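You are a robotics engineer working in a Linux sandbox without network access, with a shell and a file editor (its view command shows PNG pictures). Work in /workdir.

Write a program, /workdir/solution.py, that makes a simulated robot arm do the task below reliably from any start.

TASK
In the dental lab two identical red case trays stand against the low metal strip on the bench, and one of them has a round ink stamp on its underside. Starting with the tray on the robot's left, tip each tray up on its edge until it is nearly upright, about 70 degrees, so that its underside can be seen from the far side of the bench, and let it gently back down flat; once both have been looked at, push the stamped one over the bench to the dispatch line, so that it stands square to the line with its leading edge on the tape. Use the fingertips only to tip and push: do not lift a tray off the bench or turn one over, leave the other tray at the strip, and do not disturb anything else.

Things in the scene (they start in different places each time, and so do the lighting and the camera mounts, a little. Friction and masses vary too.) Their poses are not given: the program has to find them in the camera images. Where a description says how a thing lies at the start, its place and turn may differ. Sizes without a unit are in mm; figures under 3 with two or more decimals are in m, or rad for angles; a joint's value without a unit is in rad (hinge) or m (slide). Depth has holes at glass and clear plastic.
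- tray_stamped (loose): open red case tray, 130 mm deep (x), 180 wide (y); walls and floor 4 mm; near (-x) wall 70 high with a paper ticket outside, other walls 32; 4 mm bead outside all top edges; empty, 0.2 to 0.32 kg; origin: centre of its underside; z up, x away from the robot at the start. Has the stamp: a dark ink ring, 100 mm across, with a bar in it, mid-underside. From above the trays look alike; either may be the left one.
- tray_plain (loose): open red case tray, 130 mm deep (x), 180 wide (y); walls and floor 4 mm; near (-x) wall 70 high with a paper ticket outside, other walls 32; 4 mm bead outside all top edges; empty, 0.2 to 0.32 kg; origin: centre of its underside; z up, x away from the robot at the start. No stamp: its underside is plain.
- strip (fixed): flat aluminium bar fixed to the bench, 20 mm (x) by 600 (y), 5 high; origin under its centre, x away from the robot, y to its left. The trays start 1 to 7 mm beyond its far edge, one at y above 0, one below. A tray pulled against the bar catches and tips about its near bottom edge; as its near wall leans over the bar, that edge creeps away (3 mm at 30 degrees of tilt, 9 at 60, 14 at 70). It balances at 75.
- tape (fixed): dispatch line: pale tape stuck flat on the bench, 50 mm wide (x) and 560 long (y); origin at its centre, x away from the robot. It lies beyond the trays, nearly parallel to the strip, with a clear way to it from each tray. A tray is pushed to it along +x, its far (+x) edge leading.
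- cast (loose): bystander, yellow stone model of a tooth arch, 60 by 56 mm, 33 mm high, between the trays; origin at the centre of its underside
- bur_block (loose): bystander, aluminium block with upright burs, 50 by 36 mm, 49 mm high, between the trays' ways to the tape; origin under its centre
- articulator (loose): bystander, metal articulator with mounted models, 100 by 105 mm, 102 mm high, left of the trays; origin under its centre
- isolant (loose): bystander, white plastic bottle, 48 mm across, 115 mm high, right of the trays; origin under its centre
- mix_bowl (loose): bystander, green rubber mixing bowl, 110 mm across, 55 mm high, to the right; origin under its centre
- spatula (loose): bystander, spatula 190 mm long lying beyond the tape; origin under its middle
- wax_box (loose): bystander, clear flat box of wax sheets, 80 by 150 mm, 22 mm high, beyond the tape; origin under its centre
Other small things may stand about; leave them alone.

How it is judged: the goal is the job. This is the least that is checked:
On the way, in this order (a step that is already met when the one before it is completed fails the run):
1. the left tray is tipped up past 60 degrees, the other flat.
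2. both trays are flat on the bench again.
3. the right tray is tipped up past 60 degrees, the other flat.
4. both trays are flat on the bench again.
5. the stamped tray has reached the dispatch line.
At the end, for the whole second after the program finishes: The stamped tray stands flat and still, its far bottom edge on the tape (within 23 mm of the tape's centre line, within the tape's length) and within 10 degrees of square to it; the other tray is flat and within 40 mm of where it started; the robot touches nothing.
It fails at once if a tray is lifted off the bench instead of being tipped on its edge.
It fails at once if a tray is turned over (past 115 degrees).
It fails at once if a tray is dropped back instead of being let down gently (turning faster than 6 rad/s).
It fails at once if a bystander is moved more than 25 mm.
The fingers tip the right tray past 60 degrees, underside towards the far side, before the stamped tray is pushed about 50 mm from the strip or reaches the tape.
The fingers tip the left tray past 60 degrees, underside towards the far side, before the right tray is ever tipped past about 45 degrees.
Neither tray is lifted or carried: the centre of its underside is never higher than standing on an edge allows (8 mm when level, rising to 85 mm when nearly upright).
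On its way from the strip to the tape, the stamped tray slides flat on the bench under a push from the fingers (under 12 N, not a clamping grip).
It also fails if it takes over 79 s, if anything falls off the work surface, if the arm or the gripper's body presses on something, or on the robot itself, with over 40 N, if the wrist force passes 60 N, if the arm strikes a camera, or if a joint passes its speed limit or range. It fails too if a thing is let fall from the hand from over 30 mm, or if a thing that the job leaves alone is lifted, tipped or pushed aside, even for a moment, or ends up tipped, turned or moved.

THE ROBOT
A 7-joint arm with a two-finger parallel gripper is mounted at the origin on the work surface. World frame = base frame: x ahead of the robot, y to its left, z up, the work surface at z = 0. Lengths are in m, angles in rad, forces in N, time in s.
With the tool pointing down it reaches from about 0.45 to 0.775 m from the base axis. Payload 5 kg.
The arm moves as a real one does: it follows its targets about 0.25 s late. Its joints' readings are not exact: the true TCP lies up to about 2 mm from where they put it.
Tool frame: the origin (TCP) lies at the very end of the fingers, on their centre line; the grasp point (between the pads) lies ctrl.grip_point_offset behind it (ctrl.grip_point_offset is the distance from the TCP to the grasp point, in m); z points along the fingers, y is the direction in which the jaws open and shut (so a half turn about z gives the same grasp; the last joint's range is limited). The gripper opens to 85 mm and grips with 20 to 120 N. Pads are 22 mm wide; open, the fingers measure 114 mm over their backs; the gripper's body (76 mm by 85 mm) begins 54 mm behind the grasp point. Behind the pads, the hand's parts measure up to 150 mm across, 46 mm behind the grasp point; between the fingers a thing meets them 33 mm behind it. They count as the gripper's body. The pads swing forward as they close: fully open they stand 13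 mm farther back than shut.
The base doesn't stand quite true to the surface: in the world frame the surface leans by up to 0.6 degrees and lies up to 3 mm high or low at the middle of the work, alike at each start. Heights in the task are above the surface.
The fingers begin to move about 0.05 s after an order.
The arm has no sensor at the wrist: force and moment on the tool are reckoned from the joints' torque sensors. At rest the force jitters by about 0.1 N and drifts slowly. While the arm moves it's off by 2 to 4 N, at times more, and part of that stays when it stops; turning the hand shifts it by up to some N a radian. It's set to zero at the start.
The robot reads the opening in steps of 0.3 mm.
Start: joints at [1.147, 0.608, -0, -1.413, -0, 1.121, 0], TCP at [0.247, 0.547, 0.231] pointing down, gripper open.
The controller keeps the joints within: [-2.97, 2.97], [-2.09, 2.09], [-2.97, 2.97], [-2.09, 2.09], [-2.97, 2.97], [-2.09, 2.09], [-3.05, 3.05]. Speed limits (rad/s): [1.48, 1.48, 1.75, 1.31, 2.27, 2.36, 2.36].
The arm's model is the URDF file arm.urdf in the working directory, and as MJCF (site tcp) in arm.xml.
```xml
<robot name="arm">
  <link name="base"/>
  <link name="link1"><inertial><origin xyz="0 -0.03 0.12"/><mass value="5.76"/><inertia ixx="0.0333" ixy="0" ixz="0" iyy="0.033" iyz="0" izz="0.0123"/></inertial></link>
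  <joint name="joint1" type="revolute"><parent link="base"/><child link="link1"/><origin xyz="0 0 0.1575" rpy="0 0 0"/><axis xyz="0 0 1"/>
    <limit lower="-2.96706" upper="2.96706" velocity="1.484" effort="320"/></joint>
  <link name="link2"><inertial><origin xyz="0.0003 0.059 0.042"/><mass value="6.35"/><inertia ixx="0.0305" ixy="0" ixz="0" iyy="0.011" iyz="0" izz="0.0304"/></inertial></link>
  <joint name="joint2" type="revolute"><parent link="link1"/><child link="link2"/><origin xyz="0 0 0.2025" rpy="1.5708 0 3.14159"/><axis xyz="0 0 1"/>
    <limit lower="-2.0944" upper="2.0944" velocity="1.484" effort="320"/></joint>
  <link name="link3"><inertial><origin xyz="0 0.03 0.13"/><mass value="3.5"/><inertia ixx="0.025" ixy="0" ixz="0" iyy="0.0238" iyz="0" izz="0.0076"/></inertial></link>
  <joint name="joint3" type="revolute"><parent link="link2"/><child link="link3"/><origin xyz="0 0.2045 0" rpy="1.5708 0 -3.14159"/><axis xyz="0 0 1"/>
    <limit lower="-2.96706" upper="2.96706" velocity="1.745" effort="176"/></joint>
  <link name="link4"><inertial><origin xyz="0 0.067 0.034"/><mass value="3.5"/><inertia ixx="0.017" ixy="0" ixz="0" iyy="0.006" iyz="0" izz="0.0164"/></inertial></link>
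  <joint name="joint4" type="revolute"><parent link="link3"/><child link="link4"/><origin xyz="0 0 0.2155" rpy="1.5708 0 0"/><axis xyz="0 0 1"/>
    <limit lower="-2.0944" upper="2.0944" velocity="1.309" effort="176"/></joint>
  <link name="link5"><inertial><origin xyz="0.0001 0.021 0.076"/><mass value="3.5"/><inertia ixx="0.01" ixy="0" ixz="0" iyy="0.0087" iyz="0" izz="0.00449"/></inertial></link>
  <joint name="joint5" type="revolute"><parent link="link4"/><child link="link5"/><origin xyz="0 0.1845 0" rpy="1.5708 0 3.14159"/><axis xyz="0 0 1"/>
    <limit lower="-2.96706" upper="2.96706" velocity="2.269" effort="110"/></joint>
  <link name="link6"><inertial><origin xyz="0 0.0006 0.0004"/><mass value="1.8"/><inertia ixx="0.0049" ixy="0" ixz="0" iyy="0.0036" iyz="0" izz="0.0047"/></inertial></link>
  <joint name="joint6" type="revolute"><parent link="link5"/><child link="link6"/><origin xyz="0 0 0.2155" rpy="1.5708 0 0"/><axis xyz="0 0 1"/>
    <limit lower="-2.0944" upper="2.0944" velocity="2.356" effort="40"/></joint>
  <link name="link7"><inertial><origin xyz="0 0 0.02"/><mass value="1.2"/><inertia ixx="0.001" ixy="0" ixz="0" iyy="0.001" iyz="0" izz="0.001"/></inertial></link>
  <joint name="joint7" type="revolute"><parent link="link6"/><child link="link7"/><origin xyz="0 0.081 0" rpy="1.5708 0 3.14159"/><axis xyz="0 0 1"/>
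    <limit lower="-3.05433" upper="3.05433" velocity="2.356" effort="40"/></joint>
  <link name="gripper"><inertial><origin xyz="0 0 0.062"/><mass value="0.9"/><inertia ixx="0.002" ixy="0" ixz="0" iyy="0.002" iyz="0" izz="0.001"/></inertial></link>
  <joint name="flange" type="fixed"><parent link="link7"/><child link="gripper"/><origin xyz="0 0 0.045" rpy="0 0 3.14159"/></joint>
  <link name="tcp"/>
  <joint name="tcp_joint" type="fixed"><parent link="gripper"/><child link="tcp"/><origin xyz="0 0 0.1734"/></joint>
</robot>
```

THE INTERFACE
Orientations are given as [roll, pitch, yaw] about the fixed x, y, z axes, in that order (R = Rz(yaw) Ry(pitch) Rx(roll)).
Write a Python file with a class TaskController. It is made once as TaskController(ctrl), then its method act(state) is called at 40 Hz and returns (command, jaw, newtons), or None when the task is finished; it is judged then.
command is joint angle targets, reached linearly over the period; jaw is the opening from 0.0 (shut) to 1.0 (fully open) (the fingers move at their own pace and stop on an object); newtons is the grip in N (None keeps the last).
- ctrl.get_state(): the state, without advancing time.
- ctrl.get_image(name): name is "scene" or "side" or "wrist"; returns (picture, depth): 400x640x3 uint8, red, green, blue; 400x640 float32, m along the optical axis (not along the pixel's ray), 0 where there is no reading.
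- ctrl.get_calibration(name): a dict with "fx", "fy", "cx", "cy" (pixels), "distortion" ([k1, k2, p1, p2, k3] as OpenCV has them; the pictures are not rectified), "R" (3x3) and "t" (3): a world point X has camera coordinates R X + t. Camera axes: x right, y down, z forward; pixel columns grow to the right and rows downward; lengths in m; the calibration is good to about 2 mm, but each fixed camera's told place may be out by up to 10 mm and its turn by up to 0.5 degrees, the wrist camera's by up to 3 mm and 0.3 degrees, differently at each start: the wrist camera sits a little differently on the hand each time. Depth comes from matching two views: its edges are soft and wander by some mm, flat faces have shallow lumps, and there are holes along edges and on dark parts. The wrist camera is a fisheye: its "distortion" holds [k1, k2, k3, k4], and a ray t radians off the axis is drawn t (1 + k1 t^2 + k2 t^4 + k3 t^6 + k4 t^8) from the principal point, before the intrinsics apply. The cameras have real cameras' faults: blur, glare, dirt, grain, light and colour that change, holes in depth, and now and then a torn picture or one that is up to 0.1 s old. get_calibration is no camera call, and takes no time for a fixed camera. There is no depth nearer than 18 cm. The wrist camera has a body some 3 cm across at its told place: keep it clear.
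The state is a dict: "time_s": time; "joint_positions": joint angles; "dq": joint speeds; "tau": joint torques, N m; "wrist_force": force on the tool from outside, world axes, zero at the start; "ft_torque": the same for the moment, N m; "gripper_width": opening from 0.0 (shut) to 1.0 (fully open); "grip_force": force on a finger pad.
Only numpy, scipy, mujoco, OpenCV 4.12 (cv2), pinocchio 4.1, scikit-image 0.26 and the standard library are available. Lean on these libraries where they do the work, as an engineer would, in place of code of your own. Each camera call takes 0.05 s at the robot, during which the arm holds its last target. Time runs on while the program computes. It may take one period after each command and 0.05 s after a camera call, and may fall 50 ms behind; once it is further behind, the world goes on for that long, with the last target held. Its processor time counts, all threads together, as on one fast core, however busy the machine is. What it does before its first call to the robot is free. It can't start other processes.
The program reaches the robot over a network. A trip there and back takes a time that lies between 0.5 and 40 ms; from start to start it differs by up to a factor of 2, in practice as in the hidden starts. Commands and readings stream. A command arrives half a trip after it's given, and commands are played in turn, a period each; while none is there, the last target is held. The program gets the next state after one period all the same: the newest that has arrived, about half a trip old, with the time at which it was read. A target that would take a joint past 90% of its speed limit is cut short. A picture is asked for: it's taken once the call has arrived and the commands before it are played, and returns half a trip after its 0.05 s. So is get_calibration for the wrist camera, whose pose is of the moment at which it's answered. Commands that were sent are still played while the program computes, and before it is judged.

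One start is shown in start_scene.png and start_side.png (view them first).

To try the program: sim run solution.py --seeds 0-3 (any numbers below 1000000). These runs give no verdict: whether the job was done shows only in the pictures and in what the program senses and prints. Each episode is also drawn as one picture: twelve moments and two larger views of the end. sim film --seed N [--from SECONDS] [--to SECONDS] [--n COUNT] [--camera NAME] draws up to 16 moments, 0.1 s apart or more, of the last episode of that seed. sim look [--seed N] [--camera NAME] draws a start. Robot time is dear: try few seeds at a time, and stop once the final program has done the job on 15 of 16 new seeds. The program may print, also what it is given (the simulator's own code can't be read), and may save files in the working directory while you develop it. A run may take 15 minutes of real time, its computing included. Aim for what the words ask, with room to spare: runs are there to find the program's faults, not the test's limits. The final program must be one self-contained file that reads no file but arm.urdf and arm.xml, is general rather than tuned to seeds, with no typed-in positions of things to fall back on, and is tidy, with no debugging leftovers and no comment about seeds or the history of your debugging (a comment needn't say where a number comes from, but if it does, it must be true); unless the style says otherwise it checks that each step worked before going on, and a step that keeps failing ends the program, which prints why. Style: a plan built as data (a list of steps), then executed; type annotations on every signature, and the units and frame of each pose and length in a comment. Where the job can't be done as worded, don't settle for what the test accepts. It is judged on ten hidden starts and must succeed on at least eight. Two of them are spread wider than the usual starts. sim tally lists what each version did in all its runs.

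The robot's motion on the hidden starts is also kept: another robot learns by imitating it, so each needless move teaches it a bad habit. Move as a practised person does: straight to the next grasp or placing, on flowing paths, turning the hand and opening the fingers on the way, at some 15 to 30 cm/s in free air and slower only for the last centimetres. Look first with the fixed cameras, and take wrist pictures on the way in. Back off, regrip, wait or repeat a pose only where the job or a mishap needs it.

View /workdir/start_scene.png

View /workdir/start_side.png

```bash
cd /workdir; ls -la; cat arm.xml; sim --help; sim run --help; sim film --help; sim look --help; nproc
```

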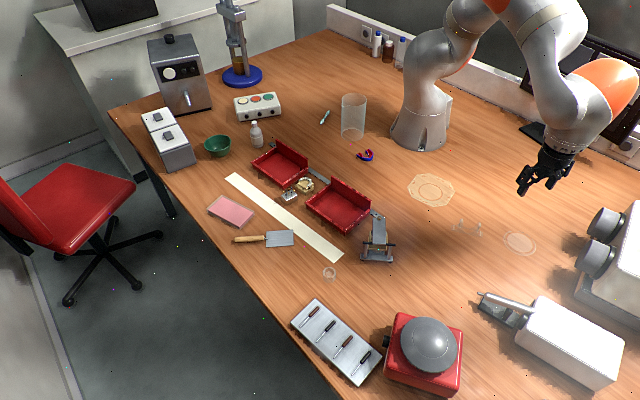

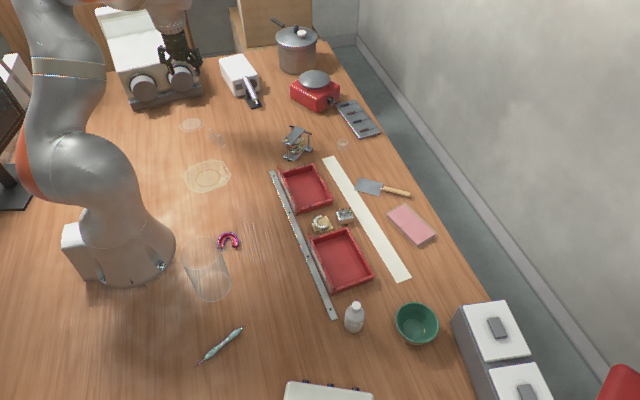

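```text
total 792
drwxr-xr-x  3 agent agent   4096 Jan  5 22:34 .
drwxr-xr-x 23 root  root    4096 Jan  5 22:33 ..
-rw-r--r--  1 agent agent   3293 Jan  1  1970 arm.urdf
-rw-r--r--  1 agent agent   2247 Jan  1  1970 arm.xml
drwxr-xr-x  2 agent agent   4096 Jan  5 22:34 pics
-rw-r--r--  1 agent agent 441403 Jan  1  1970 start_scene.png
-rw-r--r--  1 agent agent 344671 Jan  1  1970 start_side.png
<mujoco model="arm">
  <compiler angle="radian" eulerseq="XYZ"/>
  <worldbody>
    <body name="link1" pos="0 0 0.1575" euler="0 0 0">
      <joint name="joint1" axis="0 0 1" range="-2.96706 2.96706" armature="6.59"/>
      <inertial pos="0 -0.03 0.12" mass="5.76" fullinertia="0.0333 0.033 0.0123 0 0 0"/>
      <body name="link2" pos="0 0 0.2025" euler="1.5708 0 3.14159">
        <joint name="joint2" axis="0 0 1" range="-2.0944 2.0944" armature="6.58"/>
        <inertial pos="0.0003 0.059 0.042" mass="6.35" fullinertia="0.0305 0.011 0.0304 0 0 0"/>
        <body name="link3" pos="0 0.2045 0" euler="1.5708 0 -3.14159">
          <joint name="joint3" axis="0 0 1" range="-2.96706 2.96706" armature="3.12"/>
          <inertial pos="0 0.03 0.13" mass="3.5" fullinertia="0.025 0.0238 0.0076 0 0 0"/>
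          <body name="link4" pos="0 0 0.2155" euler="1.5708 0 0">
            <joint name="joint4" axis="0 0 1" range="-2.0944 2.0944" armature="3.12"/>
            <inertial pos="0 0.067 0.034" mass="3.5" fullinertia="0.017 0.006 0.0164 0 0 0"/>
            <body name="link5" pos="0 0.1845 0" euler="1.5708 0 3.14159">
              <joint name="joint5" axis="0 0 1" range="-2.96706 2.96706" armature="1.76"/>
              <inertial pos="0.0001 0.021 0.076" mass="3.5" fullinertia="0.01 0.0087 0.00449 0 0 0"/>
              <body name="link6" pos="0 0 0.2155" euler="1.5708 0 0">
                <joint name="joint6" axis="0 0 1" range="-2.0944 2.0944" armature="0.512"/>
                <inertial pos="0 0.0006 0.0004" mass="1.8" fullinertia="0.0049 0.0036 0.0047 0 0 0"/>
                <body name="link7" pos="0 0.081 0" euler="1.5708 0 3.14159">
                  <joint name="joint7" axis="0 0 1" range="-3.05433 3.05433" armature="0.504"/>
                  <inertial pos="0 0 0.02" mass="1.2" fullinertia="0.001 0.001 0.001 0 0 0"/>
                  <body name="gripper" pos="0 0 0.045" euler="0 0 3.14159">
                    <inertial pos="0 0 0.062" mass="0.9" diaginertia="0.002 0.002 0.001"/>
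                    <site name="tcp" pos="0 0 0.1734"/>
                  </body>
                </body>
              </body>
            </body>
          </body>
        </body>
      </body>
    </body>
  </worldbody>
</mujoco>usage: sim [-h] {run,look,film,tally} ...

positional arguments:
  {run,look,film,tally}

options:
  -h, --help            show this help message and exit
usage: sim run [-h] [--seeds SEEDS] [--film] program

positional arguments:
  program

options:
  -h, --help     show this help message and exit
  --seeds SEEDS
  --film
usage: sim film [-h] [--seed SEED] [--from START] [--to STOP] [--n N]
                [--camera CAMERA]

options:
  -h, --help       show this help message and exit
  --seed SEED
  --from START
  --to STOP
  --n N
  --camera CAMERA
usage: sim look [-h] [--seed SEED] [--camera CAMERA]

options:
  -h, --help       show this help message and exit
  --seed SEED
  --camera CAMERA
4
```

```bash
cd /workdir; mkdir -p dev data; cat > dev/probe.py <<'E'
import numpy as np, pickle, time, os
class TaskController:
    def __init__(s, ctrl):
        s.c=ctrl
        print([a for a in dir(ctrl) if not a.startswith('_')], ctrl.grip_point_offset)
    def act(s, st):
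        d={n:(s.c.get_image(n), s.c.get_calibration(n)) for n in ('scene','side','wrist')}
        d['st']=st
        print(st)
        for n in ('scene','side','wrist'):
            c=d[n][1]; print(n,c, -np.array(c['R']).T@np.array(c['t']))
        f='/workdir/data/p_%d.pkl'%time.time_ns()
        pickle.dump(d,open(f,'wb')); print(f)
        return None
E
time sim run dev/probe.py --seeds 0-7; ls data pics
```

```text
seed 0: ran (1.59 s)
  peaks (forces smoothed over 0.04 s; joint_speed as a share of its limit): {'wrist_N': 0.04, 'joint_speed': 0.0}
  printed:
    ['Unreachable', 'get_calibration', 'get_image', 'get_state', 'grip_point_offset'] 0.0187
    {'time_s': 0.0, 'joint_positions': array([ 1.14698626e+00,  6.07792473e-01,  2.64046162e-05, -1.41319434e+00,
            7.05549364e-08,  1.12056444e+00,  2.60532682e-05]), 'dq': array([-0.00189326, -0.0008963 , -0.00132495, -0.00044421,  0.00053638,
            0.0028392 ,  0.00037404]), 'tau': array([ 4.57202133e-01, -5.83179872e+01, -3.32882064e-01,  2.39085473e+01,
           -6.18498967e-01,  4.62579921e-03,  3.91288724e-03]), 'wrist_force': array([0., 0., 0.]), 'ft_torque': array([-0.0040353 , -0.00261018, -0.00606973]), 'grip_force': 0.0, 'gripper_width': 1.0002927400468384}
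    scene {'fx': 366.35, 'fy': 366.46, 'cx': 321.98, 'cy': 193.03, 'distortion': array([-0.0326 ,  0.03686, -0.00016, -0.00024, -0.01284]), 'R': array([[-0.77994267,  0.62584405,  0.00294229],
           [ 0.4586963 ,  0.57482464, -0.67762403],
           [-0.42577827, -0.52715828, -0.73540262]]), 't': array([ 0.43655642, -0.26486935,  1.57463527])} [1.13242905 0.70911922 0.97722459]
    side {'fx': 384.85, 'fy': 384.85, 'cx': 319.5, 'cy': 199.5, 'distortion': array([-0.,  0.,  0.,  0.,  0.]), 'R': array([[ 0.95178683, -0.30661465,  0.0094491 ],
           [-0.22306278, -0.71291518, -0.664827  ],
           [ 0.2105821 ,  0.63066584, -0.7469376 ]]), 't': array([-0.56774769,  0.16586058,  1.14245887])} [ 0.3367907  -0.77634502  0.96897878]
    wrist {'fx': 246.508, 'fy': 246.572, 'cx': 308.144, 'cy': 213.012, 'distortion': array([-0.02361,  0.00321, -0.00162, -0.00013]), 'R': array([[ 9.11399829e-01, -4.11521126e-01, -8.45914465e-04],
           [-3.95223226e-01, -8.75873790e-01,  2.76845995e-01],
           [-1.14668890e-01, -2.51983067e-01, -9.60913929e-01]]), 't': array([0.01738657, 0.54071537, 0.54588044])} [0.26045266 0.61830599 0.37486394]
    /workdir/data/p_1799188485962828932.pkl
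seed 1: ran (1.6 s)
  peaks (forces smoothed over 0.04 s; joint_speed as a share of its limit): {'wrist_N': 0.04, 'joint_speed': 0.0}
  printed:
    ['Unreachable', 'get_calibration', 'get_image', 'get_state', 'grip_point_offset'] 0.0187
    {'time_s': 0.0, 'joint_positions': array([ 1.14700296e+00,  6.07807781e-01,  3.10998253e-06, -1.41321097e+00,
            4.78911247e-06,  1.12060862e+00, -6.96258772e-06]), 'dq': array([-0.00163512, -0.00024072,  0.00204298,  0.00108293,  0.00075796,
            0.00149926,  0.00087978]), 'tau': array([ 4.57774584e-01, -5.83137276e+01, -3.30834330e-01,  2.39136178e+01,
           -6.14704590e-01,  6.26177526e-03,  3.84619372e-03]), 'wrist_force': array([0., 0., 0.]), 'ft_torque': array([ 0.00598967, -0.01370408,  0.00405449]), 'grip_force': 0.0, 'gripper_width': 1.0002927400468384}
    scene {'fx': 366.35, 'fy': 366.46, 'cx': 321.98, 'cy': 193.03, 'distortion': array([-0.0326 ,  0.03686, -0.00016, -0.00024, -0.01284]), 'R': array([[-0.76631077,  0.64246759, -0.0017907 ],
           [ 0.4724622 ,  0.56164171, -0.67921871],
           [-0.43537028, -0.52133865, -0.73393374]]), 't': array([ 0.43068716, -0.28894017,  1.54049164])} [1.13723779 0.68869614 0.93513645]
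    side {'fx': 384.85, 'fy': 384.85, 'cx': 319.5, 'cy': 199.5, 'distortion': array([-0.,  0.,  0.,  0.,  0.]), 'R': array([[ 0.94273558, -0.33332257, -0.01207025],
           [-0.25908943, -0.70903233, -0.65585503],
           [ 0.21005308,  0.62142514, -0.75479036]]), 't': array([-0.55934651,  0.1918461 ,  1.14567539])} [ 0.3363685  -0.76236922  0.98381652]
    wrist {'fx': 246.508, 'fy': 246.572, 'cx': 308.144, 'cy': 213.012, 'distortion': array([-0.02361,  0.00321, -0.00162, -0.00013]), 'R': array([[ 9.11399789e-01, -4.11521214e-01, -8.45825274e-04],
           [-3.95223338e-01, -8.75873753e-01,  2.76845955e-01],
           [-1.14668820e-01, -2.51983055e-01, -9.60913941e-01]]), 't': array([0.01738365, 0.54071488, 0.5458812 ])} [0.26045524 0.61830452 0.37486483]
    /workdir/data/p_1799188486187777988.pkl
seed 2: ran (1.61 s)
  peaks (forces smoothed over 0.04 s; joint_speed as a share of its limit): {'wrist_N': 0.04, 'joint_speed': 0.0}
  printed:
    ['Unreachable', 'get_calibration', 'get_image', 'get_state', 'grip_point_offset'] 0.0187
    {'time_s': 0.0, 'joint_positions': array([ 1.14702545e+00,  6.07808353e-01,  1.38530526e-05, -1.41319590e+00,
           -1.33839874e-05,  1.12062203e+00,  4.16935221e-06]), 'dq': array([ 0.00097244,  0.00046361,  0.00119492, -0.00173115,  0.00054005,
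            0.00059853,  0.00033411]), 'tau': array([ 4.57125288e-01, -5.83176374e+01, -3.37200605e-01,  2.39085008e+01,
           -6.17332011e-01,  4.91489065e-03, -6.94518885e-04]), 'wrist_force': array([0., 0., 0.]), 'ft_torque': array([ 0.00150848,  0.00786982, -0.0042862 ]), 'grip_force': 0.0, 'gripper_width': 1.0002927400468384}
    scene {'fx': 366.35, 'fy': 366.46, 'cx': 321.98, 'cy': 193.03, 'distortion': array([-0.0326 ,  0.03686, -0.00016, -0.00024, -0.01284]), 'R': array([[-0.77152877,  0.63576737, -0.02330704],
           [ 0.47507076,  0.55137668, -0.68577804],
           [-0.42314434, -0.54016998, -0.72743746]]), 't': array([ 0.4533087 , -0.28499037,  1.57262411])} [1.15057829 0.71842251 0.95911083]
    side {'fx': 384.85, 'fy': 384.85, 'cx': 319.5, 'cy': 199.5, 'distortion': array([-0.,  0.,  0.,  0.,  0.]), 'R': array([[ 0.94450624, -0.32794125,  0.01903948],
           [-0.23900658, -0.72581396, -0.64503484],
           [ 0.22535265,  0.60468887, -0.76391593]]), 't': array([-0.58212649,  0.180161  ,  1.15057392])} [ 0.33359688 -0.75587916  1.00623526]
    wrist {'fx': 246.508, 'fy': 246.572, 'cx': 308.144, 'cy': 213.012, 'distortion': array([-0.02361,  0.00321, -0.00162, -0.00013]), 'R': array([[ 9.11399725e-01, -4.11521355e-01, -8.45857407e-04],
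           [-3.95223436e-01, -8.75873631e-01,  2.76846199e-01],
           [-1.14668987e-01, -2.51983247e-01, -9.60913871e-01]]), 't': array([0.01738198, 0.54071507, 0.54588167])} [0.26045704 0.61830417 0.37486506]
    /workdir/data/p_1799188485725592936.pkl
seed 3: ran (1.6 s)
  peaks (forces smoothed over 0.04 s; joint_speed as a share of its limit): {'wrist_N': 0.04, 'joint_speed': 0.0}
  printed:
    ['Unreachable', 'get_calibration', 'get_image', 'get_state', 'grip_point_offset'] 0.0187
    {'time_s': 0.0, 'joint_positions': array([ 1.14700925e+00,  6.07805348e-01, -2.83038874e-06, -1.41319780e+00,
            2.72703658e-05,  1.12059982e+00,  9.43646785e-06]), 'dq': array([ 5.09872179e-05,  8.12005582e-04, -2.11347607e-04, -1.32013642e-03,
           -3.15195333e-04, -9.14776522e-04,  1.03899870e-04]), 'tau': array([ 4.61449869e-01, -5.83158184e+01, -3.34976727e-01,  2.39046107e+01,
           -6.17442752e-01,  7.38725611e-03,  4.73518568e-03]), 'wrist_force': array([0., 0., 0.]), 'ft_torque': array([-0.00398638, -0.00554179, -0.00847437]), 'grip_force': 0.0, 'gripper_width': 1.0002927400468384}
    scene {'fx': 366.35, 'fy': 366.46, 'cx': 321.98, 'cy': 193.03, 'distortion': array([-0.0326 ,  0.03686, -0.00016, -0.00024, -0.01284]), 'R': array([[-0.77394854,  0.63306125, -0.01539835],
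           [ 0.47033565,  0.55838654, -0.68336583],
           [-0.42401419, -0.53613238, -0.72991372]]), 't': array([ 0.46007378, -0.27790682,  1.5667163 ])} [1.15109287 0.70389188 0.96074008]
    side {'fx': 384.85, 'fy': 384.85, 'cx': 319.5, 'cy': 199.5, 'distortion': array([-0.,  0.,  0.,  0.,  0.]), 'R': array([[ 0.94578745, -0.32426559,  0.0183829 ],
           [-0.23362208, -0.71854342, -0.65506952],
           [ 0.22562542,  0.61526188, -0.75534495]]), 't': array([-0.55970303,  0.17221663,  1.12293408])} [ 0.31623124 -0.74864584  0.97130541]
    wrist {'fx': 246.508, 'fy': 246.572, 'cx': 308.144, 'cy': 213.012, 'distortion': array([-0.02361,  0.00321, -0.00162, -0.00013]), 'R': array([[ 9.11399789e-01, -4.11521214e-01, -8.45825274e-04],
           [-3.95223338e-01, -8.75873753e-01,  2.76845955e-01],
           [-1.14668820e-01, -2.51983055e-01, -9.60913941e-01]]), 't': array([0.01738533, 0.54071452, 0.54588086])} [0.26045352 0.61830482 0.37486461]
    /workdir/data/p_1799188486059532956.pkl
seed 4: ran (1.6 s)
  peaks (forces smoothed over 0.04 s; joint_speed as a share of its limit): {'wrist_N': 0.04, 'joint_speed': 0.0}
  printed:
    ['Unreachable', 'get_calibration', 'get_image', 'get_state', 'grip_point_offset'] 0.0187
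    {'time_s': 0.0, 'joint_positions': array([ 1.14700690e+00,  6.07808485e-01,  9.13624511e-06, -1.41318440e+00,
            8.27347298e-06,  1.12059868e+00, -2.68112566e-05]), 'dq': array([-6.38376472e-04, -9.49114648e-04, -6.73403046e-04, -2.78783200e-05,
            3.61841953e-04, -1.94301447e-04,  9.93228870e-05]), 'tau': array([ 4.58653912e-01, -5.83210847e+01, -3.36533314e-01,  2.39092819e+01,
           -6.19380486e-01,  1.05225373e-02, -1.72640091e-03]), 'wrist_force': array([0., 0., 0.]), 'ft_torque': array([ 0.01574043, -0.01130544,  0.01690342]), 'grip_force': 0.0, 'gripper_width': 1.0002927400468384}
    scene {'fx': 366.35, 'fy': 366.46, 'cx': 321.98, 'cy': 193.03, 'distortion': array([-0.0326 ,  0.03686, -0.00016, -0.00024, -0.01284]), 'R': array([[-0.76069571,  0.64900489, -0.01160585],
           [ 0.47330147,  0.54234127, -0.69415537],
           [-0.4442159 , -0.53353407, -0.71973164]]), 't': array([ 0.41229818, -0.26920799,  1.59194322])} [1.14821648 0.72777502 0.9636848 ]
    side {'fx': 384.85, 'fy': 384.85, 'cx': 319.5, 'cy': 199.5, 'distortion': array([-0.,  0.,  0.,  0.,  0.]), 'R': array([[ 0.96491015, -0.26253083,  0.0050952 ],
           [-0.19518505, -0.73009619, -0.65487582],
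           [ 0.17564508,  0.63090182, -0.75571932]]), 't': array([-0.55208048,  0.14529123,  1.19189023])} [ 0.35171708 -0.79082729  0.99869515]
    wrist {'fx': 246.508, 'fy': 246.572, 'cx': 308.144, 'cy': 213.012, 'distortion': array([-0.02361,  0.00321, -0.00162, -0.00013]), 'R': array([[ 9.11399789e-01, -4.11521214e-01, -8.45825274e-04],
           [-3.95223338e-01, -8.75873753e-01,  2.76845955e-01],
           [-1.14668820e-01, -2.51983055e-01, -9.60913941e-01]]), 't': array([0.0173829 , 0.54071497, 0.54588136])} [0.26045597 0.61830434 0.37486496]
    /workdir/data/p_1799188490083060136.pkl
seed 5: ran (1.6 s)
  peaks (forces smoothed over 0.04 s; joint_speed as a share of its limit): {'wrist_N': 0.04, 'joint_speed': 0.0}
  printed:
    ['Unreachable', 'get_calibration', 'get_image', 'get_state', 'grip_point_offset'] 0.0187
    {'time_s': 0.0, 'joint_positions': array([ 1.14701050e+00,  6.07790773e-01,  4.79295210e-06, -1.41322327e+00,
            1.14465848e-05,  1.12057770e+00, -3.18704000e-05]), 'dq': array([-0.00099383, -0.00173   ,  0.00067382, -0.00047172,  0.00046292,
           -0.00206711, -0.00092416]), 'tau': array([ 4.60430571e-01, -5.83221193e+01, -3.32629344e-01,  2.39026501e+01,
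           -6.20149137e-01,  3.85703158e-03,  5.65115626e-03]), 'wrist_force': array([0., 0., 0.]), 'ft_torque': array([-0.00133025,  0.00356065,  0.00570776]), 'grip_force': 0.0, 'gripper_width': 1.0002927400468384}
    scene {'fx': 366.35, 'fy': 366.46, 'cx': 321.98, 'cy': 193.03, 'distortion': array([-0.0326 ,  0.03686, -0.00016, -0.00024, -0.01284]), 'R': array([[-0.79791557,  0.60270083,  0.00908089],
           [ 0.43369077,  0.58449562, -0.68576759],
           [-0.41862043, -0.54324634, -0.72776394]]), 't': array([ 0.47999648, -0.24413963,  1.5572535 ])} [1.1407759  0.69937652 0.96153111]
    side {'fx': 384.85, 'fy': 384.85, 'cx': 319.5, 'cy': 199.5, 'distortion': array([-0.,  0.,  0.,  0.,  0.]), 'R': array([[ 0.94053369, -0.33956738, -0.00950672],
           [-0.25898604, -0.69866788, -0.66692535],
           [ 0.21982405,  0.62972787, -0.74506389]]), 't': array([-0.54897997,  0.20809524,  1.15131322])} [ 0.31714158 -0.76604025  0.9913669 ]
    wrist {'fx': 246.508, 'fy': 246.572, 'cx': 308.144, 'cy': 213.012, 'distortion': array([-0.02361,  0.00321, -0.00162, -0.00013]), 'R': array([[ 9.11399789e-01, -4.11521214e-01, -8.45825274e-04],
           [-3.95223338e-01, -8.75873753e-01,  2.76845955e-01],
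           [-1.14668820e-01, -2.51983055e-01, -9.60913941e-01]]), 't': array([0.01738389, 0.54071538, 0.54588105])} [0.2604552  0.61830503 0.37486455]
    /workdir/data/p_1799188490166911841.pkl
seed 6: ran (1.61 s)
  peaks (forces smoothed over 0.04 s; joint_speed as a share of its limit): {'wrist_N': 0.04, 'joint_speed': 0.0}
  printed:
    ['Unreachable', 'get_calibration', 'get_image', 'get_state', 'grip_point_offset'] 0.0187
    {'time_s': 0.0, 'joint_positions': array([ 1.14698476e+00,  6.07788029e-01,  4.18962839e-06, -1.41320496e+00,
           -1.89351040e-05,  1.12061914e+00, -2.96974914e-06]), 'dq': array([-1.16125324e-05, -1.08730803e-03, -4.26303358e-04,  1.02694740e-04,
            4.40958419e-05, -3.02152068e-04,  2.66497203e-04]), 'tau': array([ 4.62266240e-01, -5.83139483e+01, -3.32700280e-01,  2.39093114e+01,
           -6.22031336e-01,  7.09829312e-03,  8.72240025e-04]), 'wrist_force': array([0., 0., 0.]), 'ft_torque': array([0.00692491, 0.00252005, 0.00321182]), 'grip_force': 0.0, 'gripper_width': 1.0002927400468384}
    scene {'fx': 366.35, 'fy': 366.46, 'cx': 321.98, 'cy': 193.03, 'distortion': array([-0.0326 ,  0.03686, -0.00016, -0.00024, -0.01284]), 'R': array([[-0.77563268,  0.63113011, -0.00829102],
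           [ 0.46995483,  0.56868652, -0.67508377],
           [-0.4213507 , -0.52751344, -0.73769449]]), 't': array([ 0.44245498, -0.28099691,  1.56603228])} [1.13508719 0.70665558 0.96922533]
    side {'fx': 384.85, 'fy': 384.85, 'cx': 319.5, 'cy': 199.5, 'distortion': array([-0.,  0.,  0.,  0.,  0.]), 'R': array([[ 0.96027984, -0.27716644,  0.03227062],
           [-0.1864088 , -0.7232577 , -0.66494365],
           [ 0.20764004,  0.63251645, -0.74619606]]), 't': array([-0.56763631,  0.15936655,  1.15395158])} [ 0.33519048 -0.77196001  0.98536187]
    wrist {'fx': 246.508, 'fy': 246.572, 'cx': 308.144, 'cy': 213.012, 'distortion': array([-0.02361,  0.00321, -0.00162, -0.00013]), 'R': array([[ 9.11399725e-01, -4.11521355e-01, -8.45857407e-04],
           [-3.95223436e-01, -8.75873631e-01,  2.76846199e-01],
           [-1.14668987e-01, -2.51983247e-01, -9.60913871e-01]]), 't': array([0.0173842 , 0.54071438, 0.54588127])} [0.2604547  0.61830437 0.37486486]
    /workdir/data/p_1799188490166183491.pkl
seed 7: ran (1.61 s)
  peaks (forces smoothed over 0.04 s; joint_speed as a share of its limit): {'wrist_N': 0.04, 'joint_speed': 0.0}
  printed:
    ['Unreachable', 'get_calibration', 'get_image', 'get_state', 'grip_point_offset'] 0.0187
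    {'time_s': 0.0, 'joint_positions': array([ 1.14699088e+00,  6.07809054e-01,  6.30600770e-07, -1.41322969e+00,
            8.40812613e-06,  1.12058311e+00, -3.84775430e-06]), 'dq': array([-4.80756134e-05, -1.02531379e-05,  1.58566903e-03, -1.45589823e-03,
            3.35308895e-04,  8.49924790e-04, -5.61732151e-04]), 'tau': array([ 4.65942362e-01, -5.83205910e+01, -3.39784614e-01,  2.39132532e+01,
           -6.19693675e-01,  4.63196781e-05,  4.22595714e-03]), 'wrist_force': array([0., 0., 0.]), 'ft_torque': array([-0.00845305,  0.00566088,  0.01533569]), 'grip_force': 0.0, 'gripper_width': 1.0002927400468384}
    scene {'fx': 366.35, 'fy': 366.46, 'cx': 321.98, 'cy': 193.03, 'distortion': array([-0.0326 ,  0.03686, -0.00016, -0.00024, -0.01284]), 'R': array([[-0.77162602,  0.63569371, -0.02206352],
           [ 0.47265623,  0.54982291, -0.68868778],
           [-0.42566346, -0.54183787, -0.72472225]]), 't': array([ 0.44756062, -0.26992525,  1.53397507])} [1.12588841 0.69506541 0.93568641]
    side {'fx': 384.85, 'fy': 384.85, 'cx': 319.5, 'cy': 199.5, 'distortion': array([-0.,  0.,  0.,  0.,  0.]), 'R': array([[ 0.94691279, -0.32125957, -0.01218394],
           [-0.24878664, -0.70824215, -0.66068016],
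           [ 0.20362064,  0.62863769, -0.75056864]]), 't': array([-0.5383231 ,  0.18292589,  1.16902698])} [ 0.31721652 -0.77828005  0.9917316 ]
    wrist {'fx': 246.508, 'fy': 246.572, 'cx': 308.144, 'cy': 213.012, 'distortion': array([-0.02361,  0.00321, -0.00162, -0.00013]), 'R': array([[ 9.11399725e-01, -4.11521355e-01, -8.45857407e-04],
           [-3.95223436e-01, -8.75873631e-01,  2.76846199e-01],
           [-1.14668987e-01, -2.51983247e-01, -9.60913871e-01]]), 't': array([0.01738089, 0.54071312, 0.54588229])} [0.26045733 0.61830216 0.37486619]
    /workdir/data/p_1799188490239816947.pkl
8 run
data:
p_1799188485725592936.pkl
p_1799188485962828932.pkl
p_1799188486059532956.pkl
p_1799188486187777988.pkl
p_1799188490083060136.pkl
p_1799188490166183491.pkl
p_1799188490166911841.pkl
p_1799188490239816947.pkl

pics:

real	0m9.011s
user	0m0.024s
sys	0m0.000s
```

```bash
cd /workdir; cat > dev/v.py <<'E'
import numpy as np, pickle, glob, cv2
def cloud(dep,c):
    K=np.array([[c['fx'],0,c['cx']],[0,c['fy'],c['cy']],[0,0,1]])
    u,v=np.meshgrid(np.arange(640.),np.arange(400.)); p=np.stack([u,v],-1).reshape(-1,1,2)
    D=np.array(c['distortion'])
    r=(cv2.fisheye.undistortPoints(p,K,D) if len(D)==4 else cv2.undistortPoints(p,K,D)).reshape(400,640,2)
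    X=np.dstack([r,np.ones((400,640))])*dep[...,None]
    return (X-c['t'])@c['R']
if __name__=='__main__':
  rows=[];crops=[]
  for f in sorted(glob.glob('data/p_*.pkl')):
    d=pickle.load(open(f,'rb'))
    top=np.zeros((300,450,3),np.uint8)
    for n in('scene','side'):
        (im,dep),c=d[n]; P=cloud(dep,c)[dep>0]; C=im[dep>0]
        o=np.argsort(P[:,2]);P=P[o];C=C[o]
        i=((0.95-P[:,0])*500).astype(int);j=((0.45-P[:,1])*500).astype(int)
        k=(i>=0)&(i<300)&(j>=0)&(j<450)&(P[:,2]<.2)
        top[i[k],j[k]]=C[k]
    rows.append(top)
    crops.append(cv2.resize(d['scene'][0][0][110:270,200:420],None,fx=2,fy=2,interpolation=cv2.INTER_CUBIC))
  cv2.imwrite('pics/top.png',np.vstack([np.hstack(rows[i:i+4]) for i in(0,4)])[...,::-1])
  cv2.imwrite('pics/crops.png',np.vstack([np.hstack(crops[i:i+4]) for i in(0,4)])[...,::-1])
  out=[]
  for n,sl in(('scene',np.s_[110:270,200:420]),('side',np.s_[150:310,220:440])):
    (im,dep),c=d[n];P=cloud(dep,c)
    h=cv2.applyColorMap(np.clip((P[...,2]+.02)*2500,0,255).astype(np.uint8),cv2.COLORMAP_TURBO);h[dep==0]=0
    out.append(cv2.resize(np.hstack([im[sl][...,::-1],h[sl]]),None,fx=4,fy=4,interpolation=cv2.INTER_NEAREST))
  cv2.imwrite('pics/z.png',np.vstack(out))
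  cv2.imwrite('pics/w.png',d['wrist'][0][0][...,::-1])
E
python3 dev/v.py
```

View /workdir/pics/top.png

View /workdir/pics/z.png

View /workdir/pics/crops.png

View /workdir/pics/w.png

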